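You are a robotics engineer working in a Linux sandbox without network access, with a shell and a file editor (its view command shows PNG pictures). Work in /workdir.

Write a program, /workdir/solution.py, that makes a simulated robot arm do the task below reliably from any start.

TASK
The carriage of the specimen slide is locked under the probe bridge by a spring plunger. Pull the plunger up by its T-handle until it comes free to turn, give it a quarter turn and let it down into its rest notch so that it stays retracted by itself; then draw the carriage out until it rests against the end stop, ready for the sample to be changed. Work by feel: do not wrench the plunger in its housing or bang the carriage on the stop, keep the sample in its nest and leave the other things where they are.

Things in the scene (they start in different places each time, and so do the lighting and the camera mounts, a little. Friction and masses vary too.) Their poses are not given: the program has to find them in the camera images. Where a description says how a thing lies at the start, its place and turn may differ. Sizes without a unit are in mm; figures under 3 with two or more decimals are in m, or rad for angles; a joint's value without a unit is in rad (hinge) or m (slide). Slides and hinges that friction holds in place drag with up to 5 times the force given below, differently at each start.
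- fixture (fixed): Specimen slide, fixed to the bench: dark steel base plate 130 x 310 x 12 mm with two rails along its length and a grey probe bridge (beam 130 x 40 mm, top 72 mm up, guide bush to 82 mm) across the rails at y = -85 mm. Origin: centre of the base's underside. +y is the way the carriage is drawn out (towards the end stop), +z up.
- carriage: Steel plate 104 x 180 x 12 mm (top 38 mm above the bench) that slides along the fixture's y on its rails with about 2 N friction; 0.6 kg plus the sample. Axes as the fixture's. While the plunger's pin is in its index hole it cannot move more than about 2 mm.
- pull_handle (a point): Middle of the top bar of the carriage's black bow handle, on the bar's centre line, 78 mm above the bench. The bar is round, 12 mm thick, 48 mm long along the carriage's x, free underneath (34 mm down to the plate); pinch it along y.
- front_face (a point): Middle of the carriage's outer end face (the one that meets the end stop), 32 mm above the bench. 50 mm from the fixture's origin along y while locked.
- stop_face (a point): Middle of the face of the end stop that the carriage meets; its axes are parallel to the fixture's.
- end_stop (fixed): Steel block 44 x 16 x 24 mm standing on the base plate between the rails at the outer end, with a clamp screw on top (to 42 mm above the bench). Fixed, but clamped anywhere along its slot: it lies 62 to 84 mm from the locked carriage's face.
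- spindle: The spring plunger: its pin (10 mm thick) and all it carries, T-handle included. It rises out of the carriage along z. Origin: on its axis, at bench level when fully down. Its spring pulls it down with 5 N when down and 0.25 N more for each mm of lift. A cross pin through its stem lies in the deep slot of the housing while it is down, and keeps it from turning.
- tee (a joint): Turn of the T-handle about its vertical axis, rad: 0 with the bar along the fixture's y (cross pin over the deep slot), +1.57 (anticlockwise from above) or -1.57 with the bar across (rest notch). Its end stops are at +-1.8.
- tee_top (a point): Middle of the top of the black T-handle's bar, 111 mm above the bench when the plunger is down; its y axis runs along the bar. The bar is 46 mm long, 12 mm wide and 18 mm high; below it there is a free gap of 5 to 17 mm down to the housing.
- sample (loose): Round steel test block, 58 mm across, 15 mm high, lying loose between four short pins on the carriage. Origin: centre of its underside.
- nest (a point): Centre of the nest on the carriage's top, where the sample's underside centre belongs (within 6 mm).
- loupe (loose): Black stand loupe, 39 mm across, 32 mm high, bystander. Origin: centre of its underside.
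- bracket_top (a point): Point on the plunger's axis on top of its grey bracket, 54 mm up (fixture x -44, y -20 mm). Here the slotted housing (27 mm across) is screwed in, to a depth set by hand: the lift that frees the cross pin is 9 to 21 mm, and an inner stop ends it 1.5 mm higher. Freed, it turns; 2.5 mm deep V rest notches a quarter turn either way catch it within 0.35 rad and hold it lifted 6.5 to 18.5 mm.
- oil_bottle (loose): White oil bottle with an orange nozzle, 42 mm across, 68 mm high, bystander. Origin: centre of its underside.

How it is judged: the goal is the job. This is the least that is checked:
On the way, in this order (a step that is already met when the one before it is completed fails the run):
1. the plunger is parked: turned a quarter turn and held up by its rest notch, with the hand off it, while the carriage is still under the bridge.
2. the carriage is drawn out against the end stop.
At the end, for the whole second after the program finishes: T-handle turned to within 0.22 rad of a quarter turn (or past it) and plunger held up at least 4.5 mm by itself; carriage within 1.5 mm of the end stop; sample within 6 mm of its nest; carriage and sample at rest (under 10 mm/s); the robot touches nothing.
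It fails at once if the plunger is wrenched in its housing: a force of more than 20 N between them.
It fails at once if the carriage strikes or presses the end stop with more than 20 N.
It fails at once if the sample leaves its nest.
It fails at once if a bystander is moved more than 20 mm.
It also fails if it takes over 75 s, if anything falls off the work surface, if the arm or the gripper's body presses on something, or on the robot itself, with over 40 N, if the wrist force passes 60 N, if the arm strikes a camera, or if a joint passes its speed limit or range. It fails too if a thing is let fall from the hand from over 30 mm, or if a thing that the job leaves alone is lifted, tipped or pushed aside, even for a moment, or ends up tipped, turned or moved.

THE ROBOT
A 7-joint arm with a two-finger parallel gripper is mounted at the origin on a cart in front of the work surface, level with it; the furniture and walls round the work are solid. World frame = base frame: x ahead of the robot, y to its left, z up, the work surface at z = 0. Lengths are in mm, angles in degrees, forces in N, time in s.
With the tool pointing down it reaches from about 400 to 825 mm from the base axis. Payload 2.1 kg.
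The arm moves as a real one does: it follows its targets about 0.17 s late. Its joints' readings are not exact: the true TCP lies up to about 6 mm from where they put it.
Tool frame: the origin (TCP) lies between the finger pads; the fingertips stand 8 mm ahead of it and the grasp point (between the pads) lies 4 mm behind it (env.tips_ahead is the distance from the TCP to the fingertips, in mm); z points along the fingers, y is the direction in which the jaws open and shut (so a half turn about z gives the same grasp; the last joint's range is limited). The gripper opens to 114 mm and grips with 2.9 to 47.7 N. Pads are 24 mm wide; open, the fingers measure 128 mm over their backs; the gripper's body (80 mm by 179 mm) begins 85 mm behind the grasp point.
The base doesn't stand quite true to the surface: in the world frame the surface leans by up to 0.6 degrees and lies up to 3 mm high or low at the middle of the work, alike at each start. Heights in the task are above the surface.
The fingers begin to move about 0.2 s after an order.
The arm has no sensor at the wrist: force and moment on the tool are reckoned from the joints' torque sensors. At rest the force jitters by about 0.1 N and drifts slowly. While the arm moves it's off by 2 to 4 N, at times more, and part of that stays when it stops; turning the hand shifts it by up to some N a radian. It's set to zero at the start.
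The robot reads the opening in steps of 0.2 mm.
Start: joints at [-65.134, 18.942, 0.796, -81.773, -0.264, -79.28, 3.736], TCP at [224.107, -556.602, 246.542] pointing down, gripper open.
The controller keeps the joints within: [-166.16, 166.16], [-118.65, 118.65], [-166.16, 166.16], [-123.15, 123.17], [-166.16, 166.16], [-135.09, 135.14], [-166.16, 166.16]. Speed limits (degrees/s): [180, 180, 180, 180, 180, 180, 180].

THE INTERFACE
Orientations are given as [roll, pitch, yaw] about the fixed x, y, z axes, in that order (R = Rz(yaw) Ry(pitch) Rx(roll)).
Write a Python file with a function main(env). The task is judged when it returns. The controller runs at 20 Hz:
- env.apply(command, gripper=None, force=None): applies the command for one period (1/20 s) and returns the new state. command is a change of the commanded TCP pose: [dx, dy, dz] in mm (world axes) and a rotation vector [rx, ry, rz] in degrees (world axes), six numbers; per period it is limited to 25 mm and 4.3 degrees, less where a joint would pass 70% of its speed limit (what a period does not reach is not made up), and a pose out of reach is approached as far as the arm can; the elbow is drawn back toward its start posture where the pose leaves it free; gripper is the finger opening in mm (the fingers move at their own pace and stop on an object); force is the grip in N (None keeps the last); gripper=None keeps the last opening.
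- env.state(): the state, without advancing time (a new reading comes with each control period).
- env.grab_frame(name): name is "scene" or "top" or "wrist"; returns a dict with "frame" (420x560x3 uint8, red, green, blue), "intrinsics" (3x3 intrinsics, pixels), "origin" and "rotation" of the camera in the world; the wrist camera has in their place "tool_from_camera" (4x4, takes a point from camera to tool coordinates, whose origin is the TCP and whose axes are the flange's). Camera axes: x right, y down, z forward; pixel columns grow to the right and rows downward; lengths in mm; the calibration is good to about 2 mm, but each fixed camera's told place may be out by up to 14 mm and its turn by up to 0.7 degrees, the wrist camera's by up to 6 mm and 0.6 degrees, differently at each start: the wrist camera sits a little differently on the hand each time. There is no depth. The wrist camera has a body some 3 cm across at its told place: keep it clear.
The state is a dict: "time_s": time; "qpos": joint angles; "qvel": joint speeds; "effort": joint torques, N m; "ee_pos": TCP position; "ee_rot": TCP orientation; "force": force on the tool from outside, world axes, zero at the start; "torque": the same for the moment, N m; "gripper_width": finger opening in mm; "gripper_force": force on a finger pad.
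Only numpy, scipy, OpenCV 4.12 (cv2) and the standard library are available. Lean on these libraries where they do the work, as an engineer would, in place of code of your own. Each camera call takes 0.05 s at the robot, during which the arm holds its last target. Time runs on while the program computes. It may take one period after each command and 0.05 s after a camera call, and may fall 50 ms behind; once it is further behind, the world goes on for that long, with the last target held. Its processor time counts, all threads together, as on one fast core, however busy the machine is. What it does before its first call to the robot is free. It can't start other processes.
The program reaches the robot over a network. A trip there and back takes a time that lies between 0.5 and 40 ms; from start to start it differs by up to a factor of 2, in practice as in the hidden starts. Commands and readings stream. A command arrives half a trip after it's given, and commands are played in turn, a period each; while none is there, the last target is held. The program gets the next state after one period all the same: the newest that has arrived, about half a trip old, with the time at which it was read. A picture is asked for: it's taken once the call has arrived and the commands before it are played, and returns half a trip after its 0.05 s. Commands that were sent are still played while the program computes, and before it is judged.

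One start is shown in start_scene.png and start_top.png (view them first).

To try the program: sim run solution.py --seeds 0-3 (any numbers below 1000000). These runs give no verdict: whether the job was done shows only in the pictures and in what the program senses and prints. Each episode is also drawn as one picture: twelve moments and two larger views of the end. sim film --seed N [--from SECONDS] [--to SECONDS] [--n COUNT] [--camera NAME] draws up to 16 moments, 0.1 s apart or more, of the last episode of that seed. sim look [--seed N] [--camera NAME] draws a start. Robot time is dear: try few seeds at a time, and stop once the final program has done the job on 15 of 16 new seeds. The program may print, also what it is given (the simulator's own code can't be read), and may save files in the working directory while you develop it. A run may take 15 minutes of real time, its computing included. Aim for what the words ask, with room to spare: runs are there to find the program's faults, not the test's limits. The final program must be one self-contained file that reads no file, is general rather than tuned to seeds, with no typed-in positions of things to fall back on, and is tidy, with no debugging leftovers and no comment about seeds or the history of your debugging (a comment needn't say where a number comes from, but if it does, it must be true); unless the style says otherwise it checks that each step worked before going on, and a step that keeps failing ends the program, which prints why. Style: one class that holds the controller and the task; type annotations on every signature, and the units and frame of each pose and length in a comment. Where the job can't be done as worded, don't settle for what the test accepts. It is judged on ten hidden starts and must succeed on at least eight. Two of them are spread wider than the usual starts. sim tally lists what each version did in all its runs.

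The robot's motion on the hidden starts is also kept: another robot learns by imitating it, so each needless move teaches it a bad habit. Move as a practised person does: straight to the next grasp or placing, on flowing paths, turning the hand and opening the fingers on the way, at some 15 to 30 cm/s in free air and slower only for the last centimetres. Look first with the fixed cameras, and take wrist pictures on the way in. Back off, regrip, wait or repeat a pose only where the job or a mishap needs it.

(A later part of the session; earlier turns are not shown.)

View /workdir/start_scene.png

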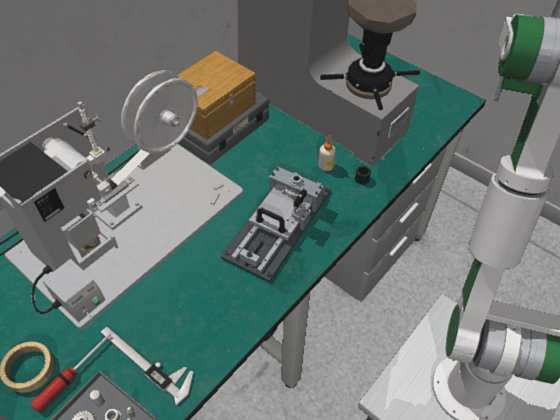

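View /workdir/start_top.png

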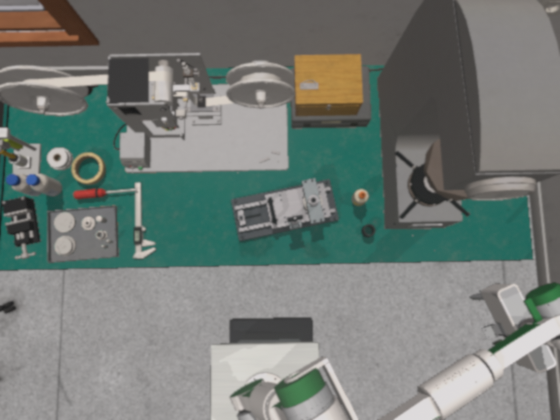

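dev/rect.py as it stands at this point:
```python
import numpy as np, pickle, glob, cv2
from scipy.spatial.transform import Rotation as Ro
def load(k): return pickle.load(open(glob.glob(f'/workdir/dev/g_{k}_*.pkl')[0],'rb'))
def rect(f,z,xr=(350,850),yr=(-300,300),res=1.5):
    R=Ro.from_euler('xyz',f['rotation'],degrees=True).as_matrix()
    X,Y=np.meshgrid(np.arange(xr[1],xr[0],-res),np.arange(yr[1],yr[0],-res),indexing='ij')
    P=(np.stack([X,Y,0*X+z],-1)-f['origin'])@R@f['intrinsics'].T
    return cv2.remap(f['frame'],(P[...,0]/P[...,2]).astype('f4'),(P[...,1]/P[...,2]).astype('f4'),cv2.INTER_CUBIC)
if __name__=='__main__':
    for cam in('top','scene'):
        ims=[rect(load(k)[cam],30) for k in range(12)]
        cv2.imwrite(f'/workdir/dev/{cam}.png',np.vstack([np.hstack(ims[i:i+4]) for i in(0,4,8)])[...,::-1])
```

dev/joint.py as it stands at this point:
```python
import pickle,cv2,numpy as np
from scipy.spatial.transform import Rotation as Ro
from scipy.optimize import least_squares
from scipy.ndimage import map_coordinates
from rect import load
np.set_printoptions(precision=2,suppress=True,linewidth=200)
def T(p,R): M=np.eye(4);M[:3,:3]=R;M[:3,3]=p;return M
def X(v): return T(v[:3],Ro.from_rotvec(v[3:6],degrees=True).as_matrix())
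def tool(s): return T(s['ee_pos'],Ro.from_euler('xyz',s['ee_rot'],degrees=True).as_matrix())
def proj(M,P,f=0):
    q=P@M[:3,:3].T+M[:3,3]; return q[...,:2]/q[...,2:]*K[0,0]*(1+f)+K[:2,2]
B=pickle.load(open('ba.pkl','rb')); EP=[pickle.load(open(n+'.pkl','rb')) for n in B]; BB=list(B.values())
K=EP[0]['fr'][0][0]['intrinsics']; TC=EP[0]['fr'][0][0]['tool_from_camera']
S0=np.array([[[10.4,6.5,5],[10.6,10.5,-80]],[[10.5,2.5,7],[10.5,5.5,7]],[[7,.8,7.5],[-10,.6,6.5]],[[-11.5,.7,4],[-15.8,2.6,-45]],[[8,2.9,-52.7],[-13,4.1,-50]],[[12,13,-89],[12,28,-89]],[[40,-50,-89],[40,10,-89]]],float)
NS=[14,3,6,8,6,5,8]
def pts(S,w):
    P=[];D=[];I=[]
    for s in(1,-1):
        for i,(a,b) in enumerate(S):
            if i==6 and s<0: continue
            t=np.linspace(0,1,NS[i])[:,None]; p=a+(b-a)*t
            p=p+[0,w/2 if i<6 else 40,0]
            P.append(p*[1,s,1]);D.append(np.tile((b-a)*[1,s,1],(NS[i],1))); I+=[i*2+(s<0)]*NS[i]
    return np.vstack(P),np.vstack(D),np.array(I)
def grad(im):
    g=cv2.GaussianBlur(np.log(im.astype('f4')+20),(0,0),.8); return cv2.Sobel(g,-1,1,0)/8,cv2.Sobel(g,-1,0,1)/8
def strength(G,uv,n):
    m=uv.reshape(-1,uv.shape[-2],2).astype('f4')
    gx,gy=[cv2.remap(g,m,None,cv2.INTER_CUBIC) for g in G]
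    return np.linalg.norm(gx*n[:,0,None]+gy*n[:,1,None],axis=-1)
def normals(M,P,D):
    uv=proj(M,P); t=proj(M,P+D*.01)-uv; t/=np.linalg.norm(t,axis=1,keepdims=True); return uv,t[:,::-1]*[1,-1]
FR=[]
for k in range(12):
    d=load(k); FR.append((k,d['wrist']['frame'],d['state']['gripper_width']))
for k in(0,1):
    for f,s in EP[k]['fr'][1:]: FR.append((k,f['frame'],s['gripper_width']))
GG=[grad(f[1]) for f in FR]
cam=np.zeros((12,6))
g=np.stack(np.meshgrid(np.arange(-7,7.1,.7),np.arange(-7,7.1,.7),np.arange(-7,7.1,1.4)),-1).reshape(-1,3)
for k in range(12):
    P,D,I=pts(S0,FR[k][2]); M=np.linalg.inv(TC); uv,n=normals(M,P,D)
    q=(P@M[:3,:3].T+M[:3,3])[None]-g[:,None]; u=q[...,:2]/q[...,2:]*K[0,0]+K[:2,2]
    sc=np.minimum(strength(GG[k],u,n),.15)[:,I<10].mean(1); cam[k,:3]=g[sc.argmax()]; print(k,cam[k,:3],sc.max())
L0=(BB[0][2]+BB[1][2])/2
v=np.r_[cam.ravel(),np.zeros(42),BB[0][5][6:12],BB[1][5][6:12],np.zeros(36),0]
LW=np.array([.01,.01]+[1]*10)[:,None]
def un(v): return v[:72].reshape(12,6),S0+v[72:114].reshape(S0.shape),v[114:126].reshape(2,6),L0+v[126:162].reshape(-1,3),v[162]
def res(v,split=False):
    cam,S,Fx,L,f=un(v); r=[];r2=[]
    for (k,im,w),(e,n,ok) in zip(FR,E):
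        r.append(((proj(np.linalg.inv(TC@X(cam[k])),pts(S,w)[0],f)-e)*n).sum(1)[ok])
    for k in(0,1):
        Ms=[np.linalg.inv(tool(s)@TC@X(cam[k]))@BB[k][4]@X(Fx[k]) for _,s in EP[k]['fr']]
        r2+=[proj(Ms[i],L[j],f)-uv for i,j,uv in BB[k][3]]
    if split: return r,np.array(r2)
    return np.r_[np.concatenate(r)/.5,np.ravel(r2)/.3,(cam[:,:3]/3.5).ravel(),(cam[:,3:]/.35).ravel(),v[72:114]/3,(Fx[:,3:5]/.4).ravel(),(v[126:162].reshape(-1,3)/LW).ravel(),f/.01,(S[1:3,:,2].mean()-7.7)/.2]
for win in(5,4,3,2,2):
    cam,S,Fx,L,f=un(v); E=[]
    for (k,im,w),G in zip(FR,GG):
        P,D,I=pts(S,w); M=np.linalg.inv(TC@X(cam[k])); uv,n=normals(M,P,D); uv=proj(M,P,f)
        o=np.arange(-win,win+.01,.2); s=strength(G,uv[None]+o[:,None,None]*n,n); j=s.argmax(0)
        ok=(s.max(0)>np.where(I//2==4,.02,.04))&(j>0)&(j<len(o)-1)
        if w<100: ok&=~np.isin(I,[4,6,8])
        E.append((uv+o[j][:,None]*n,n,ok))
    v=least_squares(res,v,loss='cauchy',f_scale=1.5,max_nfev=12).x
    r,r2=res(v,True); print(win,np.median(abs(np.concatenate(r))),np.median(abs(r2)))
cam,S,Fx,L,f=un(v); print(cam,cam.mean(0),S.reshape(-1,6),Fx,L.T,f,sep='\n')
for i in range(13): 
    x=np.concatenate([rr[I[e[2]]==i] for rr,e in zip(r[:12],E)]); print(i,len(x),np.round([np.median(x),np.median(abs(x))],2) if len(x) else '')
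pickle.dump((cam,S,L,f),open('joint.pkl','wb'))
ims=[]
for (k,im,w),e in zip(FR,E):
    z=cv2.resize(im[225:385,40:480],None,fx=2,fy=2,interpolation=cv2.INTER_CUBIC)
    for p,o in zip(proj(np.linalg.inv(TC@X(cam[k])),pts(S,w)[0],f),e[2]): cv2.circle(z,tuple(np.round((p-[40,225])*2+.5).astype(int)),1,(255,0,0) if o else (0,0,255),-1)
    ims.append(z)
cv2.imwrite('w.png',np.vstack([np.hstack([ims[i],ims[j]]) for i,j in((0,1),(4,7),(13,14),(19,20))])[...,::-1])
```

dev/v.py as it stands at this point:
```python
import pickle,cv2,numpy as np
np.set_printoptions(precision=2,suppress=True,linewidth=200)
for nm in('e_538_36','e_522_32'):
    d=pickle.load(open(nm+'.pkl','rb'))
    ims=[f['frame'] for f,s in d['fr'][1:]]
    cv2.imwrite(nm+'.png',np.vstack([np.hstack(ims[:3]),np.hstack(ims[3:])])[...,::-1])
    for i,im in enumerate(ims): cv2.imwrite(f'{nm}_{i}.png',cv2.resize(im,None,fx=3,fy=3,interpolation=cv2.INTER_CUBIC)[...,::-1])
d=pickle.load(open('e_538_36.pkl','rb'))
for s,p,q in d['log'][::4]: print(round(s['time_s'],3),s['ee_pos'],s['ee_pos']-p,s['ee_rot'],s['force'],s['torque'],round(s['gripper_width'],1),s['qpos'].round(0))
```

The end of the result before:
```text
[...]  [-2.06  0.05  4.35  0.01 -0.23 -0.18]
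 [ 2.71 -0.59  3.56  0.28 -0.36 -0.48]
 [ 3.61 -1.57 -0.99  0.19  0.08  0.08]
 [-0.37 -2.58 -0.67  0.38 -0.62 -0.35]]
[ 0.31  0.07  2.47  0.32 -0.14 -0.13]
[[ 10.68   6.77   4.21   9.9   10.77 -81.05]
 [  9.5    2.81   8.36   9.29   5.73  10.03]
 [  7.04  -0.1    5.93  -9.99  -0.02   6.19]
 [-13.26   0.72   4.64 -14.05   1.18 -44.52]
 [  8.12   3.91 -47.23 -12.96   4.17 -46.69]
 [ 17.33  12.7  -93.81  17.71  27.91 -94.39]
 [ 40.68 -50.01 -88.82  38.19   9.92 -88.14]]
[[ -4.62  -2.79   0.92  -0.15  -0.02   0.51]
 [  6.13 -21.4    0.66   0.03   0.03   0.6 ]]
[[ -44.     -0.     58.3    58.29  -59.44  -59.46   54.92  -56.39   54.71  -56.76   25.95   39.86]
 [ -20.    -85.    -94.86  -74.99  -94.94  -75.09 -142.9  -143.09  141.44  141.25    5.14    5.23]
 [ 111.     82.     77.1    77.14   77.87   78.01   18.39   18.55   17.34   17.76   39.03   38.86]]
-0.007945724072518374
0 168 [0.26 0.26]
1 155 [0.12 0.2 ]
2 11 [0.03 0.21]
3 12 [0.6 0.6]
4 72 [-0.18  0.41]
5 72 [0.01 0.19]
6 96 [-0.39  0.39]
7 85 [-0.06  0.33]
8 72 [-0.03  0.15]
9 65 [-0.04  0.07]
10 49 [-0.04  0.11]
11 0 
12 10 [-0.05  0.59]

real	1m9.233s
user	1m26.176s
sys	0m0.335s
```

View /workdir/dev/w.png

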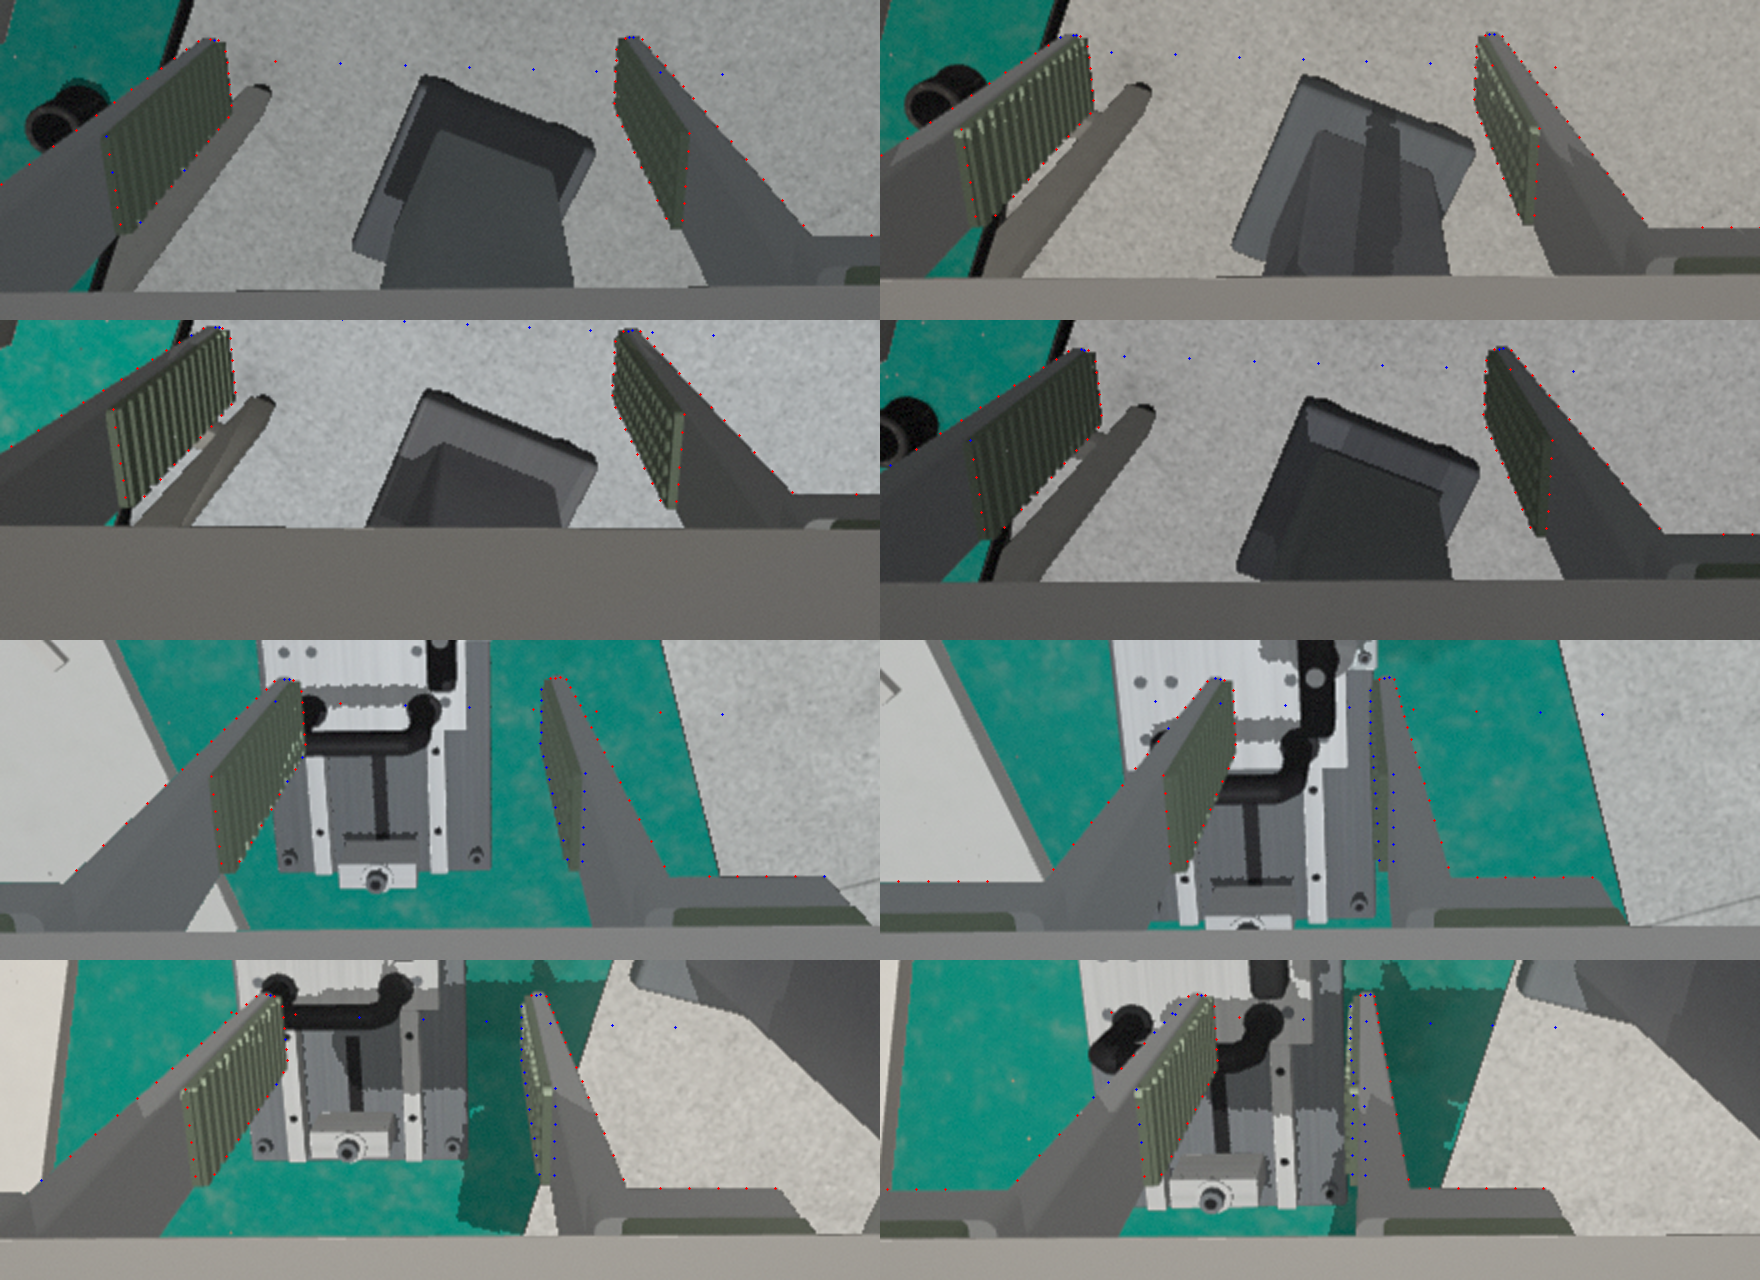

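```bash
cd /workdir/dev; python3 - <<'E'
s=open('joint.py').read()
s=s.replace("if i==6 and s<0: continue","if i==6: continue").replace("f/.01,(S[1:3,:,2].mean()-7.7)/.2","f/.00001,(S[1,:,2]-8)/.1,(S[1,0,0]-S[1,1,0])/.05,(S[5,0]-S[5,1])[[0,2]]/.05")
s=s.replace("[[10.5,2.5,7],[10.5,5.5,7]]","[[10,3,8],[10,5.5,8]]").replace("max_nfev=12","max_nfev=8,x_scale='jac'").replace("for win in(5,4,3,2,2)","for win in(5,4,3,3,2.4)")
s=s.replace("        E.append((uv+o","        if win==2.4 and k<3 and w>100: print(o[j][I//2==1],s.max(0)[I//2==1],n[I//2==1][0])\n        E.append((uv+o")
open('joint.py','w').write(s)
E
python3 joint.py | tail -n +13
```

```text
5 0.31403952758224146 0.27700591824736875
4 0.3098980733248259 0.2625595965266143
3 0.2747052170220723 0.2537792770568075
3 0.28036145482712527 0.2522364515005364
[-0.2  0.   0.   0.6  0.6  0. ] [0.48 0.53 0.53 0.3  0.44 0.45] [0.95 0.3 ]
[-0.2  0.   0.2  0.8  0.6  0.2] [0.27 0.38 0.35 0.21 0.43 0.47] [0.95 0.31]
[0.6 0.4 0.4 0.4 0.2 0. ] [0.52 0.56 0.55 0.33 0.49 0.49] [0.95 0.3 ]
[-0.2  0.  -0.2  0.6  0.6  0.2] [0.22 0.3  0.35 0.28 0.35 0.37] [0.95 0.3 ]
[-0.2  0.   0.2  0.4  0.2  0. ] [0.26 0.39 0.36 0.25 0.32 0.35] [0.95 0.31]
2.4 0.2669495127105854 0.25620170474701354
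[[-2.26 -2.52  3.08  0.29  0.18  0.29]
 [ 4.24 -1.57  2.17  0.27 -0.08  0.11]
 [ 0.36  0.97  4.85  0.38 -0.12  0.11]
 [-0.14 -3.14  0.3   0.25 -0.39 -0.48]
 [-0.44  6.14  0.16  0.4  -0.44 -0.33]
 [ 0.32  3.99 -2.76  0.51 -0.15  0.14]
 [-3.1  -0.16  5.39  0.41  0.26 -0.26]
 [ 2.23  1.56  2.42  0.74 -0.32  0.  ]
 [-1.77 -0.07  3.49  0.02 -0.3  -0.14]
 [ 2.59 -0.34  2.64  0.49 -0.39 -0.59]
 [ 4.32 -1.57 -1.81  0.22 -0.13  0.15]
 [-0.14 -2.69 -1.19  0.4  -0.64 -0.26]]
[ 0.52  0.05  1.56  0.36 -0.21 -0.1 ]
[[ 10.87   6.64   6.19  10.07  10.62 -77.49]
 [ 12.92   1.92   9.14  10.22   0.99   7.99]
 [-12.75   0.39   7.55  -9.31  -0.23   6.77]
 [-12.66   0.42   2.33 -14.25   1.32 -46.85]
 [-64.7    2.08 -51.64  25.66   4.51 -48.12]
 [ 14.85  13.   -90.14  14.87  27.69 -90.14]
 [ 40.   -50.   -89.    40.    10.   -89.  ]]
[[ -4.69  -2.73   0.03  -0.14   0.01   0.49]
 [  5.98 -21.3   -0.05   0.05   0.08   0.57]]
[[ -44.     -0.     58.24   58.22  -59.37  -59.39   54.74  -56.26   54.53  -56.65   25.86   39.73]
 [ -20.    -85.    -94.83  -74.98  -94.87  -75.04 -142.63 -142.73  141.03  140.74    5.09    5.16]
 [ 111.     82.     77.18   77.22   77.9    78.07   18.6    18.67   17.37   17.8    39.05   38.93]]
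-5.4062708696457196e-08
0 168 [0.25 0.25]
1 157 [0.12 0.17]
2 36 [-0.25  0.25]
3 36 [-0.04  0.25]
4 72 [0.13 0.27]
5 50 [-0.05  0.34]
6 96 [-0.42  0.42]
7 90 [-0.01  0.36]
8 21 [-0.1   0.72]
9 23 [-0.17  0.64]
10 60 [-0.03  0.17]
11 0 
12 0
```

```bash
cd /workdir/dev; python3 - <<'E'
s=open('joint.py').read()
s=s.replace("S0+v[72:114].reshape(S0.shape)","S0+pert(v[72:114].reshape(S0.shape))")
s=s.replace("def un(v)","""U=S0[:,1]-S0[:,0]; U/=np.linalg.norm(U,axis=1,keepdims=True)
def pert(d):
    d=d.copy(); d[[1,5],1]=d[[1,5],0]; d[1,:,2]=0; d[2,:,2]=0
    return d-(d*U[:,None]).sum(2,keepdims=True)*U[:,None]
def un(v)""")
s=s.replace("f/.00001,(S[1,:,2]-8)/.1,(S[1,0,0]-S[1,1,0])/.05,(S[5,0]-S[5,1])[[0,2]]/.05","f/.00001").replace("[[7,.8,7.5],[-10,.6,6.5]]","[[7,.3,7.3],[-9,.3,7.3]]").replace("[[8,2.9,-52.7],[-13,4.1,-50]]","[[8,3.9,-47],[-12,4.1,-47]]")
s=s.replace("loss='cauchy',f_scale=1.5","loss='soft_l1',f_scale=1.").replace("win==2.4 and","0 and")
open('joint.py','w').write(s)
E
python3 joint.py | tail -n +13
```

```text
5 0.4426979326093019 0.3550174538561066
4 0.3885473604029683 0.31526932110668326
3 0.3373876675802841 0.3119854634895205
3 0.3371649906965435 0.282421837158239
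2.4 0.32892768782164017 0.2725083421315446
[[-2.2  -2.72  3.3   0.27  0.16  0.29]
 [ 4.3  -1.8   2.25  0.24 -0.09  0.13]
 [-0.7   0.43  5.45  0.34  0.08 -0.17]
 [ 0.17 -3.19  0.55  0.28 -0.48 -0.43]
 [-0.8   6.16  0.58  0.46 -0.26 -0.23]
 [ 0.88  4.07 -2.22  0.58 -0.25  0.34]
 [-1.35 -0.15  6.37  0.46 -0.15  0.13]
 [ 3.16  0.97  3.63  0.58 -0.51  0.23]
 [-1.23 -0.31  3.99 -0.03 -0.42  0.02]
 [ 3.21 -0.98  3.08  0.23 -0.46 -0.34]
 [ 3.16 -1.8  -2.44  0.23  0.15 -0.08]
 [ 0.37 -2.97 -0.89  0.34 -0.76 -0.14]]
[ 0.75 -0.19  1.97  0.33 -0.25 -0.02]
[[ 10.91   6.71   5.01  10.18  10.77 -79.99]
 [ 10.86   3.     8.    10.86   5.5    8.  ]
 [  7.     0.04   7.3   -9.     0.03   7.3 ]
 [-12.59   0.4    4.08 -13.61   1.01 -45.25]
 [  8.     3.92 -43.57 -12.01   2.82 -43.63]
 [ 13.87  13.   -88.43  13.87  28.   -88.43]
 [ 40.   -50.   -89.    40.    10.   -89.  ]]
[[ -4.73  -2.7   -0.21  -0.1    0.02   0.51]
 [  5.91 -21.31  -0.1    0.13   0.13   0.58]]
[[ -44.     -0.     58.29   58.28  -59.42  -59.43   54.73  -56.27   54.62  -56.54   25.94   39.8 ]
 [ -20.    -85.    -94.85  -74.99  -94.87  -75.02 -142.69 -142.74  140.94  140.83    5.13    5.16]
 [ 111.     82.     77.11   77.12   77.72   77.87   18.76   18.86   17.3    17.51   38.96   38.87]]
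-5.945366974326658e-08
0 168 [0.27 0.27]
1 158 [0.15 0.22]
2 36 [-0.04  0.41]
3 36 [-0.3   0.45]
4 72 [-0.1   0.41]
5 72 [-0.03  0.22]
6 96 [-0.49  0.49]
7 91 [-0.03  0.4 ]
8 67 [0.09 0.78]
9 59 [0.06 0.96]
10 50 [-0.05  0.19]
11 0 
12 0
```

```bash
cd /workdir/dev; cat > lag.py <<'E'
import pickle,numpy as np,cv2
from scipy.spatial.transform import Rotation as Ro
from scipy.optimize import least_squares
np.set_printoptions(precision=2,suppress=True,linewidth=200)
def T(p,R): M=np.eye(4);M[:3,:3]=R;M[:3,3]=p;return M
def X(v): return T(v[:3],Ro.from_rotvec(v[3:6],degrees=True).as_matrix())
def tool(s): return T(s['ee_pos'],Ro.from_euler('xyz',s['ee_rot'],degrees=True).as_matrix())
B=pickle.load(open('ba.pkl','rb')); ims=[]
for nm in B:
    d=pickle.load(open(nm+'.pkl','rb')); L=d['log'][:70]
    y=np.array([s['ee_pos'][1] for s,p,q in L]); c=np.array([p[1] for s,p,q in L])
    for n in (0,1,2,3):
      def f(v):
        u=np.r_[[c[0]]*4,c]; u=(1-v[1])*u[4-n:len(u)-n]+v[1]*u[3-n:len(u)-n-1]; o=[];x=c[0]
        for a in u: x+=v[0]*(a-x);o.append(x)
        return np.array(o)-y+v[2]
      r=least_squares(f,[.5,.5,0],bounds=([0,0,-5],[1,1,5])); print(n,r.x,r.fun.std())
    print([round(s['time_s'],3) for s,p,q in d['log'][66:76]],d['fr'][1][1]['time_s'])
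    cam,F=B[nm][:2]
    for i in(3,5,6):
        f,s=d['fr'][i]; M=np.linalg.inv(tool(s)@cam)@F
        x,y=np.meshgrid(np.arange(-60,60,.25),np.arange(70,-50,-.25)); P=np.stack([x,y,0*x+78],-1)@M[:3,:3].T+M[:3,3]; P=P@f['intrinsics'].T
        im=cv2.remap(f['frame'],(P[...,:2]/P[...,2:]).astype('f4'),None,cv2.INTER_CUBIC)
        for yy in(30,40): im[(70-yy)*4]=(255,0,0)
        im[:,240]=(255,0,0); ims.append(im)
cv2.imwrite('w.png',np.vstack([np.hstack(ims[:3]),np.hstack(ims[3:])])[...,::-1])
E
python3 lag.py
```

View /workdir/dev/w.png

```text
0 [ 0.28  1.   -0.19] 2.3986632489512116
1 [ 0.39  1.   -0.03] 1.237654330671158
2 [ 0.53  0.69 -0.02] 1.049877945234187
3 [ 0.64  0.   -0.01] 1.0925555475284514
[3.625, 3.675, 3.725, 3.775, 3.825, 3.942, 3.992, 4.042, 4.092, 4.142] 3.9417
0 [ 0.26  1.   -0.22] 2.780129305374614
1 [ 0.35  1.   -0.01] 1.3720305964118416
2 [0.53 0.99 0.05] 0.8647287397562897
3 [0.53 0.   0.05] 0.8647862678106408
[3.642, 3.692, 3.742, 3.792, 3.842, 3.975, 4.025, 4.075, 4.125, 4.175] 3.975
```

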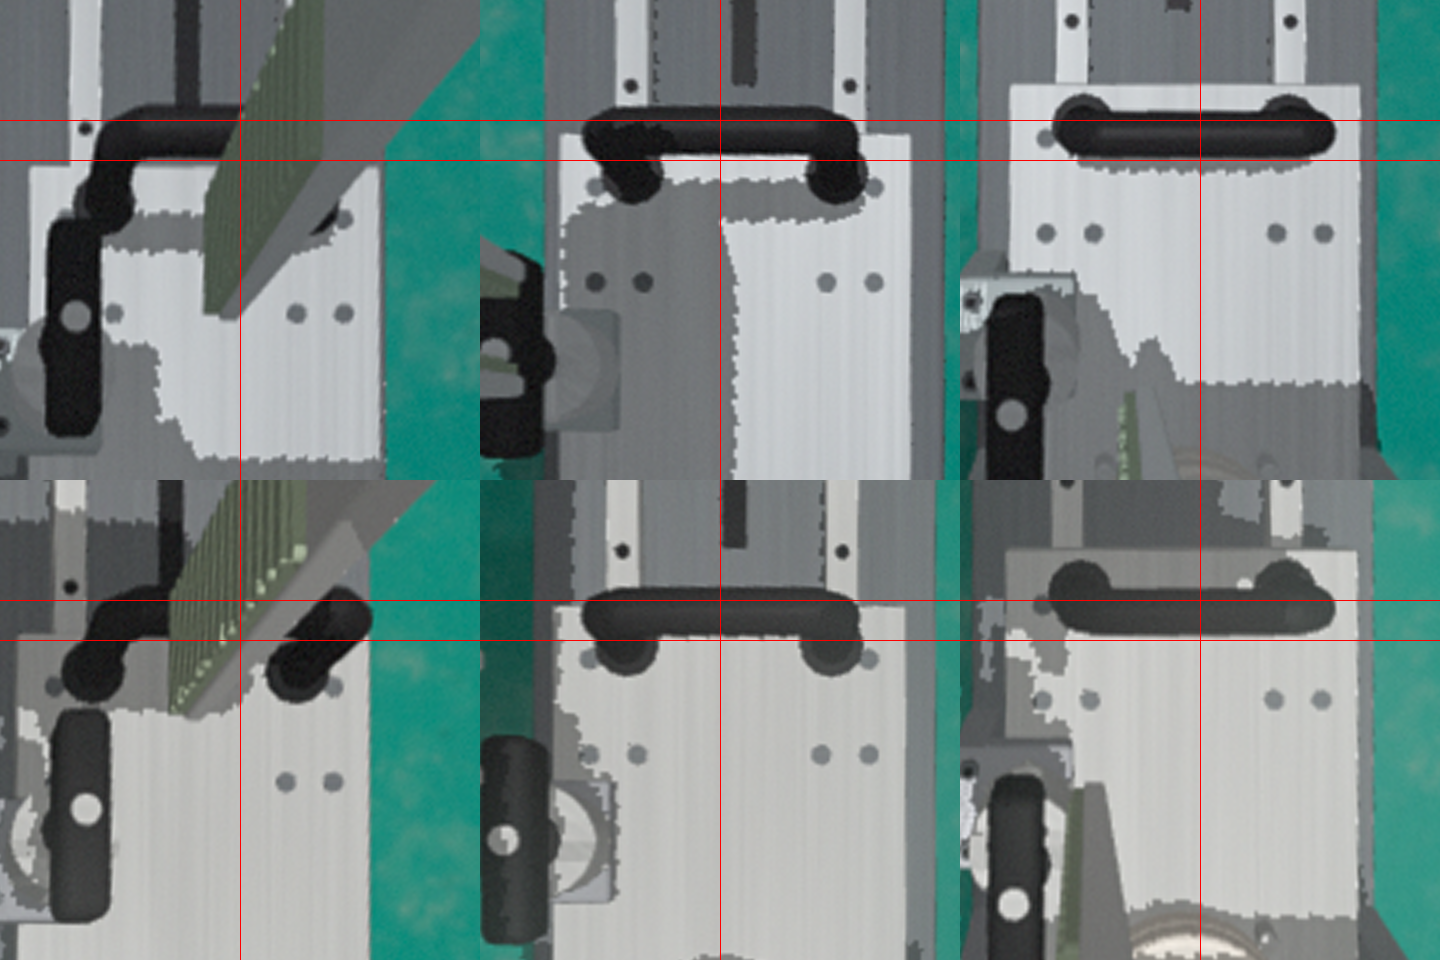

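```bash
cd /workdir; cat > solution.py <<'E'
"""Park the specimen slide's spring plunger, then draw the carriage out to its end stop.

Lengths are in mm, angles in degrees, forces in N and times in s. Frames: world (the robot's
base), tool (TCP), camera, and fixture (origin under the base plate, +y towards the end stop).
A "pose" is a 4x4 transform; a "station" is [x, y, z, yaw] of the downward tool in the world.
"""
from typing import Any, Callable

import cv2
import numpy as np
from scipy.optimize import least_squares
from scipy.spatial.transform import Rotation

PERIOD = 0.05  # s

# The slide: mm, fixture frame.
BASE_HALF = (65.0, 155.0)
TEE_TOP = np.array([-44.0, -20.0, 111.0])
PULL_BAR = np.array([0.0, 37.0, 78.0])
MARKS = np.array([
    [*TEE_TOP, 3.0, 1, 3.0],
    [0, -85, 82, 7.0, -1, 3.0],
    *[[x, y, 77, 2.0, -1, 1.0] for x in (58.4, -59.3) for y in (-95, -75)],
    *[[x, y, 18, 2.0, -1, 1.0] for x in (54.8, -56.3) for y in (-142.5, 141)],
    *[[x, 5, 38.5, 2.7, -1, 1.0] for x in (26, 40)],
])
FINGER_EDGES = (
    ((10.9, 6.7, 5.0), (10.2, 10.8, -80.0), 14),
    ((10.9, 3.0, 8.0), (10.9, 5.5, 8.0), 3),
    ((7.0, 0.0, 7.3), (-9.0, 0.0, 7.3), 6),
    ((-12.6, 0.4, 4.1), (-13.6, 1.0, -45.3), 8),
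    ((13.9, 13.0, -88.4), (13.9, 28.0, -88.4), 5),
)


class SlideOpener:
    def __init__(self, env: Any) -> None:
        self.env = env
        self.state = env.state()
        self.command = self.station()
        self.sent = [self.command.copy()] * 4
        self.expected = self.command.copy()
        self.offset = np.zeros(4)
        self.plan = np.zeros((0, 4))
        self.tool_from_camera = np.eye(4)
        self.intrinsics = np.eye(3)
        self.fixture = np.eye(4)
        self.opening = None
        self.grip = None

    @staticmethod
    def pose(position, angles):
        pose = np.eye(4)
        pose[:3, :3] = Rotation.from_euler("xyz", angles, degrees=True).as_matrix()
        pose[:3, 3] = position
        return pose

    @staticmethod
    def transform(pose, points):
        return points @ pose[:3, :3].T + pose[:3, 3]

    @staticmethod
    def project(intrinsics, points):
        return points[..., :2] / points[..., 2:] * np.diag(intrinsics)[:2] + intrinsics[:2, 2]

    @staticmethod
    def sample(image, pixels):
        return cv2.remap(image, pixels.astype(np.float32), None, cv2.INTER_LINEAR)

    @staticmethod
    def grid(*axes):
        return np.stack(np.meshgrid(*axes), -1).reshape(-1, len(axes))

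    def station(self):
        return np.append(self.state["ee_pos"], (self.state["ee_rot"][2] + 180) % 360 - 180)

    def at(self, point, turn):
        yaw = np.degrees(np.arctan2(self.fixture[1, 0], self.fixture[0, 0]))
        return np.append(self.transform(self.fixture, np.asarray(point, float)), yaw + turn)

    # ---- motion
    def queue(self, change, seconds, ramp=0.5, delay=0.0):
        count, first = max(round(seconds / PERIOD), 1), round(delay / PERIOD)
        phase = (np.arange(count) + 0.5) / count
        speed = 1 - np.cos(np.pi * np.minimum(np.minimum(phase, 1 - phase) / ramp, 1))
        self.plan = np.pad(self.plan, ((0, max(first + count - len(self.plan), 0)), (0, 0)))
        self.plan[first:first + count] += np.outer(speed / speed.sum(), change)

    def goal(self):
        return self.command + self.plan.sum(0) + self.offset

    def tick(self, extra=0.0):
        change = self.plan[:1].sum(0) + extra
        self.plan = self.plan[1:]
        self.state = self.env.apply([*change[:3], 0.0, 0.0, change[3]], self.opening, self.grip)
        self.command = self.command + change
        self.follow()

    def follow(self):
        self.sent = self.sent[1:] + [self.command]
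        self.expected += 0.53 * (0.8 * self.sent[0] + 0.2 * self.sent[1] - self.expected)

    def play(self, remaining=0.0):
        while len(self.plan) > round(remaining / PERIOD):
            self.tick()

    def hold(self, seconds):
        for _ in range(round(seconds / PERIOD)):
            self.tick()

    def force(self):
        return np.asarray(self.state["force"]) @ self.fixture[:3, :3]

    # ---- vision
    def find_slide(self):
        shot = self.env.grab_frame("top")
        cell, height = 5.0, 20.0
        x, y = np.meshgrid(np.arange(250, 950, cell), np.arange(-560, 560, cell))
        camera = np.linalg.inv(self.pose(shot["origin"], shot["rotation"]))
        points = self.transform(camera, np.stack([x, y, np.full_like(x, height)], -1))
        plan = self.sample(shot["frame"], self.project(shot["intrinsics"], points)).astype(np.float32)
        red, green = plan[..., 0], plan[..., 1]
        mat = np.clip(((green - red) / (green + red + 10) - 0.1) / 0.2, 0, 1)
        u, v = np.meshgrid(*[np.arange(-37, 38) * cell] * 2)

        def own_axes(yaw):
            c, s = np.cos(np.radians(yaw)), np.sin(np.radians(yaw))
            return u * c + v * s, v * c - u * s

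        def match(yaw):
            across, along = own_axes(yaw)
            outside = np.maximum(abs(across) - BASE_HALF[0], abs(along) - BASE_HALF[1])
            rim, surround = (np.clip(3 - abs(outside - middle) / cell, 0, 1) for middle in (-12, 12))
            kernel = surround / surround.sum() - rim / rim.sum()
            _, score, _, place = cv2.minMaxLoc(cv2.filter2D(mat, -1, kernel, borderType=cv2.BORDER_CONSTANT))
            return score, yaw, place

        rough = max(map(match, np.arange(-90, 90, 12.0)))[1]
        score, yaw, (col, row) = max(map(match, rough + np.arange(-6, 7, 2.0)))
        self.fixture = self.pose([x[row, col], y[row, col], 0], [0, 0, yaw])
        print("top", score, x[row, col], y[row, col], yaw)

    def calibrate_wrist(self, shot, opening):
        self.intrinsics, told = shot["intrinsics"], shot["tool_from_camera"]
        points = np.vstack([np.linspace(a, b, n) for a, b, n in FINGER_EDGES]) + [0, opening / 2, 0]
        along = np.vstack([np.tile(np.subtract(b, a), (n, 1)) for a, b, n in FINGER_EDGES])
        points, along = (np.vstack([p, p * [1, -1, 1]]) for p in (points, along))
        seen = self.transform(np.linalg.inv(told), points)
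        ahead = self.transform(np.linalg.inv(told), points + 0.01 * along)
        normals = (self.project(self.intrinsics, ahead) - self.project(self.intrinsics, seen))[:, ::-1] * [1, -1]
        normals /= np.linalg.norm(normals, axis=1, keepdims=True)
        image = cv2.GaussianBlur(np.log(shot["frame"].astype(np.float32) + 20), (0, 0), 0.8)
        slopes = [cv2.Sobel(image, -1, *order, scale=1 / 8) for order in ((1, 0), (0, 1))]

        def contrast(pixels):
            return np.linalg.norm(sum(self.sample(s, pixels) * n[:, None] for s, n in zip(slopes, normals.T)), axis=-1)

        def pixels_for(error):
            return self.project(self.intrinsics, self.transform(np.linalg.inv(self.pose(error[:3], error[3:])), seen))

        shifts = self.grid(np.arange(-9, 9.1, 1.0), np.arange(-9, 9.1, 1.0), np.arange(-7, 9.1, 2.0))
        scores = np.minimum(contrast(self.project(self.intrinsics, seen - shifts[:, None])), 0.15).mean(1)
        error = np.append(shifts[scores.argmax()], np.zeros(3))
        for reach in (3.0, 2.0):
            steps = np.arange(-reach, reach + 0.01, 0.25)
            lines = pixels_for(error) + steps[:, None, None] * normals
            strength = contrast(lines)
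            weight = np.maximum(strength - 0.7 * strength.max(0), 0) + 1e-9
            edges = (lines * weight[..., None]).sum(0) / weight.sum(0)[:, None]
            found = strength.max(0) > 0.04
            fit = least_squares(
                lambda e: np.append(((pixels_for(e) - edges) * normals).sum(1)[found] / 0.5,
                                    e / [4, 4, 4, 0.35, 0.35, 0.35]),
                error, loss="soft_l1", max_nfev=6, x_scale="jac")
            error = fit.x
        self.tool_from_camera = told @ self.pose(error[:3], error[3:])
        print("cam", error.round(2), np.mean(abs(fit.fun[:-6]) < 2), found.mean())

    @staticmethod
    def spot_map(gray, radius, sign):
        sigma = max(radius / 1.5, 1.2)
        smooth = cv2.GaussianBlur(gray, (0, 0), sigma) * (-sign * sigma ** 2 / 4)
        xx, yy, xy = (cv2.Sobel(smooth, -1, *order) for order in ((2, 0), (0, 2), (1, 1)))
        return (xx + yy) / 2 - np.hypot((xx - yy) / 2, xy)

    def look(self):
        before = self.state
        frame = self.env.grab_frame("wrist")["frame"]
        self.follow()
        self.tick()
        after = self.state
        share = 0.5
        position = (1 - share) * np.asarray(before["ee_pos"]) + share * np.asarray(after["ee_pos"])
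        tool = self.pose(position, after["ee_rot"])
        return np.log(frame.astype(np.float32).mean(2) + 10), np.linalg.inv(tool @ self.tool_from_camera)

    def fit_slide(self, gray, camera, reach, marks):
        points, radii, signs, weights = marks[:, :3], *marks[:, 3:].T
        view = camera @ self.fixture
        seen = self.transform(view, points)
        scale = self.intrinsics[0, 0] / seen[:, 2]
        pixels = self.project(self.intrinsics, seen)
        maps, corners = [], []
        for pixel, size, sign, s in zip(pixels, radii * scale, signs, scale):
            half = int(s * reach * 1.4 + 2 * size + 6)
            corners.append(np.round(pixel) - half)
            patch = cv2.getRectSubPix(gray, (2 * half + 1,) * 2, tuple(np.round(pixel)))
            maps.append(self.spot_map(patch, size, sign))
        span = np.linspace(-reach, reach, int(reach) + 1)
        shifts = self.grid(span, span, [0.0]) @ view[:3, :3].T
        turns = np.arange(-4, 4.1, 1.0) if reach > 10 else [0.0]
        tried = np.vstack([self.project(self.intrinsics, self.transform(view @ self.pose([0, 0, 0], [0, 0, t]), points) + shifts[:, None]) for t in turns])
        score = sum(w * np.clip(self.sample(cv2.dilate(m, np.ones((5, 5))), tried[None, :, i] - c)[0], 0, 0.15)
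                    for i, (m, c, w) in enumerate(zip(maps, corners, weights)))
        spots, found = [], []
        for pixel, m, corner in zip(tried[score.argmax()], maps, corners):
            near = cv2.getRectSubPix(m, (11, 11), tuple(np.round(pixel) - corner))
            top = near.max()
            mass = cv2.moments(np.maximum(near - 0.6 * top, 0) + 1e-9)
            spots.append(np.round(pixel) - 5 + np.array([mass["m10"], mass["m01"]]) / mass["m00"])
            found.append(top > 0.025)
        spots, found = np.array(spots), np.array(found)

        def misfit(v):
            guess = self.project(self.intrinsics, self.transform(camera @ self.pose(v[:3], v[3:]), points))
            return np.append(((guess - spots) * weights[:, None])[found] / 0.5, v[2:5] / [6, 0.5, 0.5])

        start = np.append(self.fixture[:3, 3], Rotation.from_matrix(self.fixture[:3, :3]).as_euler("xyz", degrees=True))
        fit = least_squares(misfit, start, loss="soft_l1", max_nfev=15, x_scale="jac")
        fit = least_squares(misfit, fit.x, loss="cauchy", max_nfev=6, x_scale="jac")
        error = np.linalg.norm(fit.fun[:-3].reshape(-1, 2), axis=1) * 0.5 / weights[found]
        self.fixture = self.pose(fit.x[:3], fit.x[3:])
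        print("fit", round(self.state["time_s"], 2), self.station().round(1), fit.x.round(2), self.at(TEE_TOP, 0).round(2), found * 1, error.round(1))

    # ---- task
    def run(self):
        self.find_slide()
        shot = self.env.grab_frame("wrist")
        opening = self.state["gripper_width"]
        hover = self.at(TEE_TOP + [0, 0, 110], -90)
        seconds = np.linalg.norm((hover - self.command)[:3]) / 300 / 0.78
        self.queue(hover - self.goal(), seconds, 0.22)
        self.opening, self.grip = 40.0, 20.0
        self.tick()
        self.calibrate_wrist(shot, opening)
        self.play(0.15)
        self.queue([0, 0, -75, 0], 1.0)
        self.hold(0.2)
        self.fit_slide(*self.look(), 36, MARKS)
        self.offset[2] = 2.5
        self.queue(self.at(TEE_TOP + [0, 0, 30], -90) - self.goal(), 0.6)
        self.play(0.0)
        self.fit_slide(*self.look(), 6, MARKS)
        self.queue(self.at(TEE_TOP + [0, 0, -5], -90) - self.goal(), 0.8)
        self.play()
        self.hold(0.3)
        self.fit_slide(*self.look(), 4, MARKS)
        self.offset = self.station() - self.expected
        self.queue(self.at(TEE_TOP + [0, 0, -5], -90) - self.goal(), 0.2)
        self.play()
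        self.hold(0.4)
        self.fit_slide(*self.look(), 4, MARKS)
        zero = self.force()
        self.opening = 0.0
        self.hold(1.0)
        z0 = self.station()[2]
        for i in range(80):
            self.tick(np.array([0, 0, 0.5, 0]))
            lift = self.station()[2] - z0
            if zero[2] - self.force()[2] > 6 + 0.25 * lift + 5:
                break
        self.tick(np.array([0, 0, -1.5, 0]))
        self.hold(0.6)
        self.queue([0, 0, 0, 90], 2.0, 0.3)
        self.play()
        self.hold(0.5)
        for i in range(40):
            self.tick(np.array([0, 0, -0.4, 0]))
            if zero[2] - self.force()[2] < 2:
                break
        self.hold(0.3)
        self.opening = 40.0
        self.hold(0.6)
        self.queue([0, 0, 25, 0], 0.6)
        self.play()
        self.fit_slide(*self.look(), 6, MARKS[1:])
        self.queue((self.at(PULL_BAR, 0) - self.goal()) * [1, 1, 0, 1], 0.7)
        self.play(0.2)
        self.queue(self.at(PULL_BAR + [0, 0, -2], 0) - self.goal(), 0.9)
        self.play()
        self.hold(0.3)
        self.look()
        zero = self.force()
        self.opening = 0.0
        self.hold(1.0)
        out = np.append(self.fixture[:3, 1], 0)
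        self.queue(out * 52, 1.2)
        self.play(0.2)
        for i in range(80):
            self.tick(out * 0.6)
            if i > 8 and zero[1] - self.force()[1] > 15:
                break
        self.tick(-out * 2)
        self.hold(0.6)
        self.opening = 40.0
        self.hold(0.6)
        self.queue([0, 0, 50, 0], 0.6)
        self.play()
        self.look()


def main(env: Any) -> None:
    SlideOpener(env).run()
E
cat > dev/wrap.py <<'E'


_main = main
def main(env):
    import pickle, time, os
    np.set_printoptions(precision=2, suppress=True, linewidth=200)
    log = []
    class W:
        tips_ahead = env.tips_ahead
        def state(s):
            r = env.state(); log.append(('state', r)); return r
        def apply(s, c, gripper=None, force=None):
            t = time.process_time()
            r = env.apply(c, gripper, force); log.append(('apply', r, np.array(c), gripper, force, t, time.process_time())); return r
        def grab_frame(s, n):
            r = env.grab_frame(n); log.append(('grab', n, r, env.state())); return r
    try:
        _main(W())
    finally:
        o = [l for l in log if l[0] == 'grab' and l[1] == 'top'][0][2]['origin']
        n = f'/workdir/dev/log_{int(o[0]*10)}_{int(o[2]*10)}.pkl'
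        pickle.dump(log, open(n, 'wb')); print(n)
E
cat > dev/offline.py <<'E'
import sys,time; sys.path.insert(0,'/workdir')
import numpy as np,pickle,solution as S
from rect import load
np.set_printoptions(precision=2,suppress=True,linewidth=200)
class E:
    def __init__(s,d): s.d=d
    def state(s): return s.d['state']
    def grab_frame(s,n): return s.d[n]
for k in range(12):
    d=load(k); o=S.SlideOpener(E(d)); t=time.process_time(); o.find_slide(); t1=time.process_time(); o.calibrate_wrist(d['wrist'],113.6); print('   ',t1-t,time.process_time()-t1)
    if k<2:
        e=pickle.load(open(['e_538_36.pkl','e_522_32.pkl'][k],'rb'))
        for i,(f,s) in enumerate(e['fr'][1:]):
            o.state=s; t=time.process_time()
            o.fit_slide(np.log(f['frame'].astype('f4').mean(2)+10),np.linalg.inv(o.pose(s['ee_pos'],s['ee_rot'])@o.tool_from_camera),6 if i else 36,S.MARKS); print(time.process_time()-t)
E
cd dev; OMP_NUM_THREADS=1 python3 offline.py
```

```text
top 0.8769676685333252 540.0 40.0 -16.0
cam [-2.09 -2.58  3.32  0.35  0.12  0.22] 0.9701492537313433 0.9305555555555556
    0.059393109999999916 0.05652819000000009
Traceback (most recent call last):
  File "/workdir/dev/offline.py", line 15, in <module>
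    o.fit_slide(np.log(f['frame'].astype('f4').mean(2)+10),np.linalg.inv(o.pose(s['ee_pos'],s['ee_rot'])@o.tool_from_camera),6 if i else 36,S.MARKS); print(time.process_time()-t)
    ~~~~~~~~~~~^^^^^^^^^^^^^^^^^^^^^^^^^^^^^^^^^^^^^^^^^^^^^^^^^^^^^^^^^^^^^^^^^^^^^^^^^^^^^^^^^^^^^^^^^^^^^^^^^^^^^^^^^^^^^^^^^^^^^^^^^^^^^^^^^^^^^
  File "/workdir/solution.py", line 217, in fit_slide
    near = cv2.getRectSubPix(m, (11, 11), tuple(np.round(pixel) - corner))
cv2.error: OpenCV(4.12.0) /io/opencv/modules/imgproc/src/samplers.cpp:420: error: (-210:Unsupported format or combination of formats) Unsupported combination of input and output formats in function 'getRectSubPix'
```

```bash
cd /workdir; sed -i 's/\* (-sign \* sigma \*\* 2 \/ 4)/* float(-sign * sigma ** 2 \/ 4)/' solution.py; cd dev; OMP_NUM_THREADS=1 python3 offline.py
```

```text
top 0.8769676685333252 540.0 40.0 -16.0
cam [-2.09 -2.58  3.32  0.35  0.12  0.22] 0.9701492537313433 0.9305555555555556
    0.051477510000000004 0.03980927000000001
fit 3.94 [ 487.7   28.2  242.6 -108.3] [531.76  35.01   0.36  -0.54  -0.16 -17.35] [483.82  30.14 111.43 -17.35] [1 1 1 1 1 1 1 1 1 1 1 1] [0.  0.1 0.1 0.1 0.2 0.1 0.1 0.2 0.2 1.9 0.8 0.8]
0.023936579999999985
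fit 5.37 [ 487.4   33.   181.2 -107.7] [532.35  34.22  -1.05  -0.5   -0.2  -17.36] [484.3   29.3  109.97 -17.36] [1 1 1 1 1 1 1 1 1 1 1 1] [0.1 0.3 0.2 0.1 0.5 0.4 0.3 0.1 0.2 0.3 1.1 1.1]
0.014759540000000015
fit 6.78 [ 487.9   30.4  141.8 -108. ] [533.02  33.91  -0.98  -0.34  -0.24 -17.5 ] [484.8   28.84 109.95 -17.5 ] [1 1 1 1 1 1 1 1 1 1 1 1] [0.1 0.1 0.6 0.4 0.4 0.2 0.4 6.1 0.6 0.1 1.1 1.1]
0.014941749999999976
fit 8.6 [488.8  30.4 142.6 -63. ] [532.94  34.62  -0.2   -0.07   0.11 -17.43] [485.22  28.78 110.91 -17.43] [1 1 1 1 1 1 1 1 1 1 1 1] [0.1 0.7 0.3 0.3 0.7 0.7 0.5 0.4 0.2 5.9 1.3 1. ]
0.01500755999999992
fit 10.43 [488.3  30.4 142.9 -18. ] [532.83  34.84  -0.09  -0.23   0.04 -17.49] [485.06  29.39 111.03 -17.49] [1 1 1 1 1 1 1 1 1 1 1 1] [0.4 0.9 0.3 0.4 0.3 0.5 0.1 0.2 0.3 0.1 1.  1.1]
0.0131688900000001
fit 13.04 [488.4  30.4 142.6  72. ] [531.82  34.64  -0.56   0.19   0.41 -17.44] [484.51  28.15 110.68 -17.44] [1 1 1 1 1 1 1 1 1 1 1 1] [0.1 5.4 0.4 0.3 0.4 0.3 1.9 0.2 0.4 0.2 1.4 1.3]
0.013042070000000017
top 0.8626044392585754 520.0 35.0 16.0
cam [ 4.31 -1.37  2.61  0.42 -0.11  0.07] 0.9696969696969697 0.9166666666666666
    0.044295340000000016 0.03602505
fit 3.98 [482.7  -1.4 242.6 -76.4] [533.35  11.17   0.07  -0.21  -0.05  14.65] [495.64 -18.93 111.1   14.65] [1 1 1 1 1 1 1 1 1 1 1 1] [0.  0.  1.7 0.1 0.2 0.2 0.3 0.1 0.3 0.5 0.3 0.1]
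0.02478808999999993
fit 5.41 [481.7   4.3 181.3 -75.7] [532.76  12.19  -0.56  -0.24   0.02  14.74] [495.22 -17.9  110.54  14.74] [1 1 1 1 1 1 1 1 1 1 1 1] [0.  0.1 0.4 0.3 0.2 0.2 0.1 0.4 0.3 0.3 0.2 0. ]
0.013242220000000082
fit 6.84 [482.1   1.9 141.9 -76. ] [533.17  12.22  -0.64  -0.2   -0.03  14.73] [495.55 -17.95 110.41  14.73] [1 1 1 1 1 1 1 0 1 1 1 1] [0.  0.1 0.3 0.4 0.3 0.  0.3 0.2 0.3 0.3 0.2]
0.012595259999999997
fit 8.68 [483.1   1.8 142.6 -31. ] [533.27  12.52  -0.55  -0.08   0.01  14.61] [495.71 -17.78 110.48  14.61] [1 1 1 1 1 1 1 1 1 0 1 1] [0.1 0.3 0.4 0.2 0.2 0.2 0.1 0.2 0.4 0.2 0.2]
0.013026540000000031
fit 10.51 [482.5   1.8 142.9  14. ] [533.15  12.77  -0.09   0.12   0.04  14.63] [495.75 -17.9  110.9   14.63] [1 1 1 1 1 1 1 1 1 1 1 1] [0.8 0.8 0.3 0.1 0.1 0.1 0.2 0.1 0.1 0.2 0.1 0.2]
0.013139599999999918
fit 13.13 [482.8   1.9 142.7 104. ] [532.42  12.82  -1.46   0.9    0.33  14.73] [496.01 -19.25 109.45  14.73] [1 1 1 1 1 1 0 1 1 1 1 1] [0.1 0.6 0.4 1.  0.6 0.6 0.1 3.3 0.4 0.5 0.4]
0.014310579999999962
top 0.8778958916664124 575.0 -185.0 4.0
cam [-0.4   0.84  4.74  0.42  0.08 -0.01] 0.9402985074626866 0.9305555555555556
    0.04720980000000008 0.03724408999999995
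top 0.8647103905677795 530.0 -25.0 -14.0
cam [-0.23 -3.48  0.45  0.18 -0.37 -0.47] 0.8955223880597015 0.9305555555555556
    0.04567734999999995 0.03854754000000005
top 0.8636999726295471 485.0 0.0 -8.0
cam [-0.52  6.09  0.67  0.44 -0.33 -0.19] 0.9402985074626866 0.9305555555555556
    0.04520121999999993 0.03876387999999997
top 0.8537997603416443 540.0 115.0 -14.0
cam [ 0.62  3.89 -2.34  0.51 -0.18  0.31] 0.9402985074626866 0.9305555555555556
    0.0452560099999999 0.03688108000000012
top 0.8734880089759827 550.0 -85.0 -4.0
cam [-1.69 -0.14  6.27  0.46 -0.08  0.04] 0.8955223880597015 0.9305555555555556
    0.04439141999999996 0.03424605000000014
top 0.8762699365615845 545.0 70.0 -8.0
cam [ 3.03  1.38  3.34  0.72 -0.46  0.24] 0.9242424242424242 0.9166666666666666
    0.04407395999999997 0.035374550000000005
top 0.890692412853241 530.0 -20.0 10.0
cam [-1.48 -0.44  3.85 -0.09 -0.36 -0.04] 0.9253731343283582 0.9305555555555556
    0.04512787000000018 0.036912889999999976
top 0.8761552572250366 495.0 135.0 10.0
cam [ 2.91 -1.04  3.11  0.22 -0.39 -0.37] 0.9393939393939394 0.9166666666666666
    0.04448666999999995 0.036138910000000024
top 0.8762519359588623 510.0 -150.0 -12.0
cam [ 4.06 -1.75 -1.4   0.23 -0.04  0.2 ] 0.9393939393939394 0.9166666666666666
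    0.04549826000000001 0.03616139000000018
top 0.8712820410728455 485.0 -55.0 -16.0
cam [ 0.46 -2.91 -0.86  0.36 -0.8  -0.15] 0.9701492537313433 0.9305555555555556
    0.045427000000000106 0.03564641000000002
```

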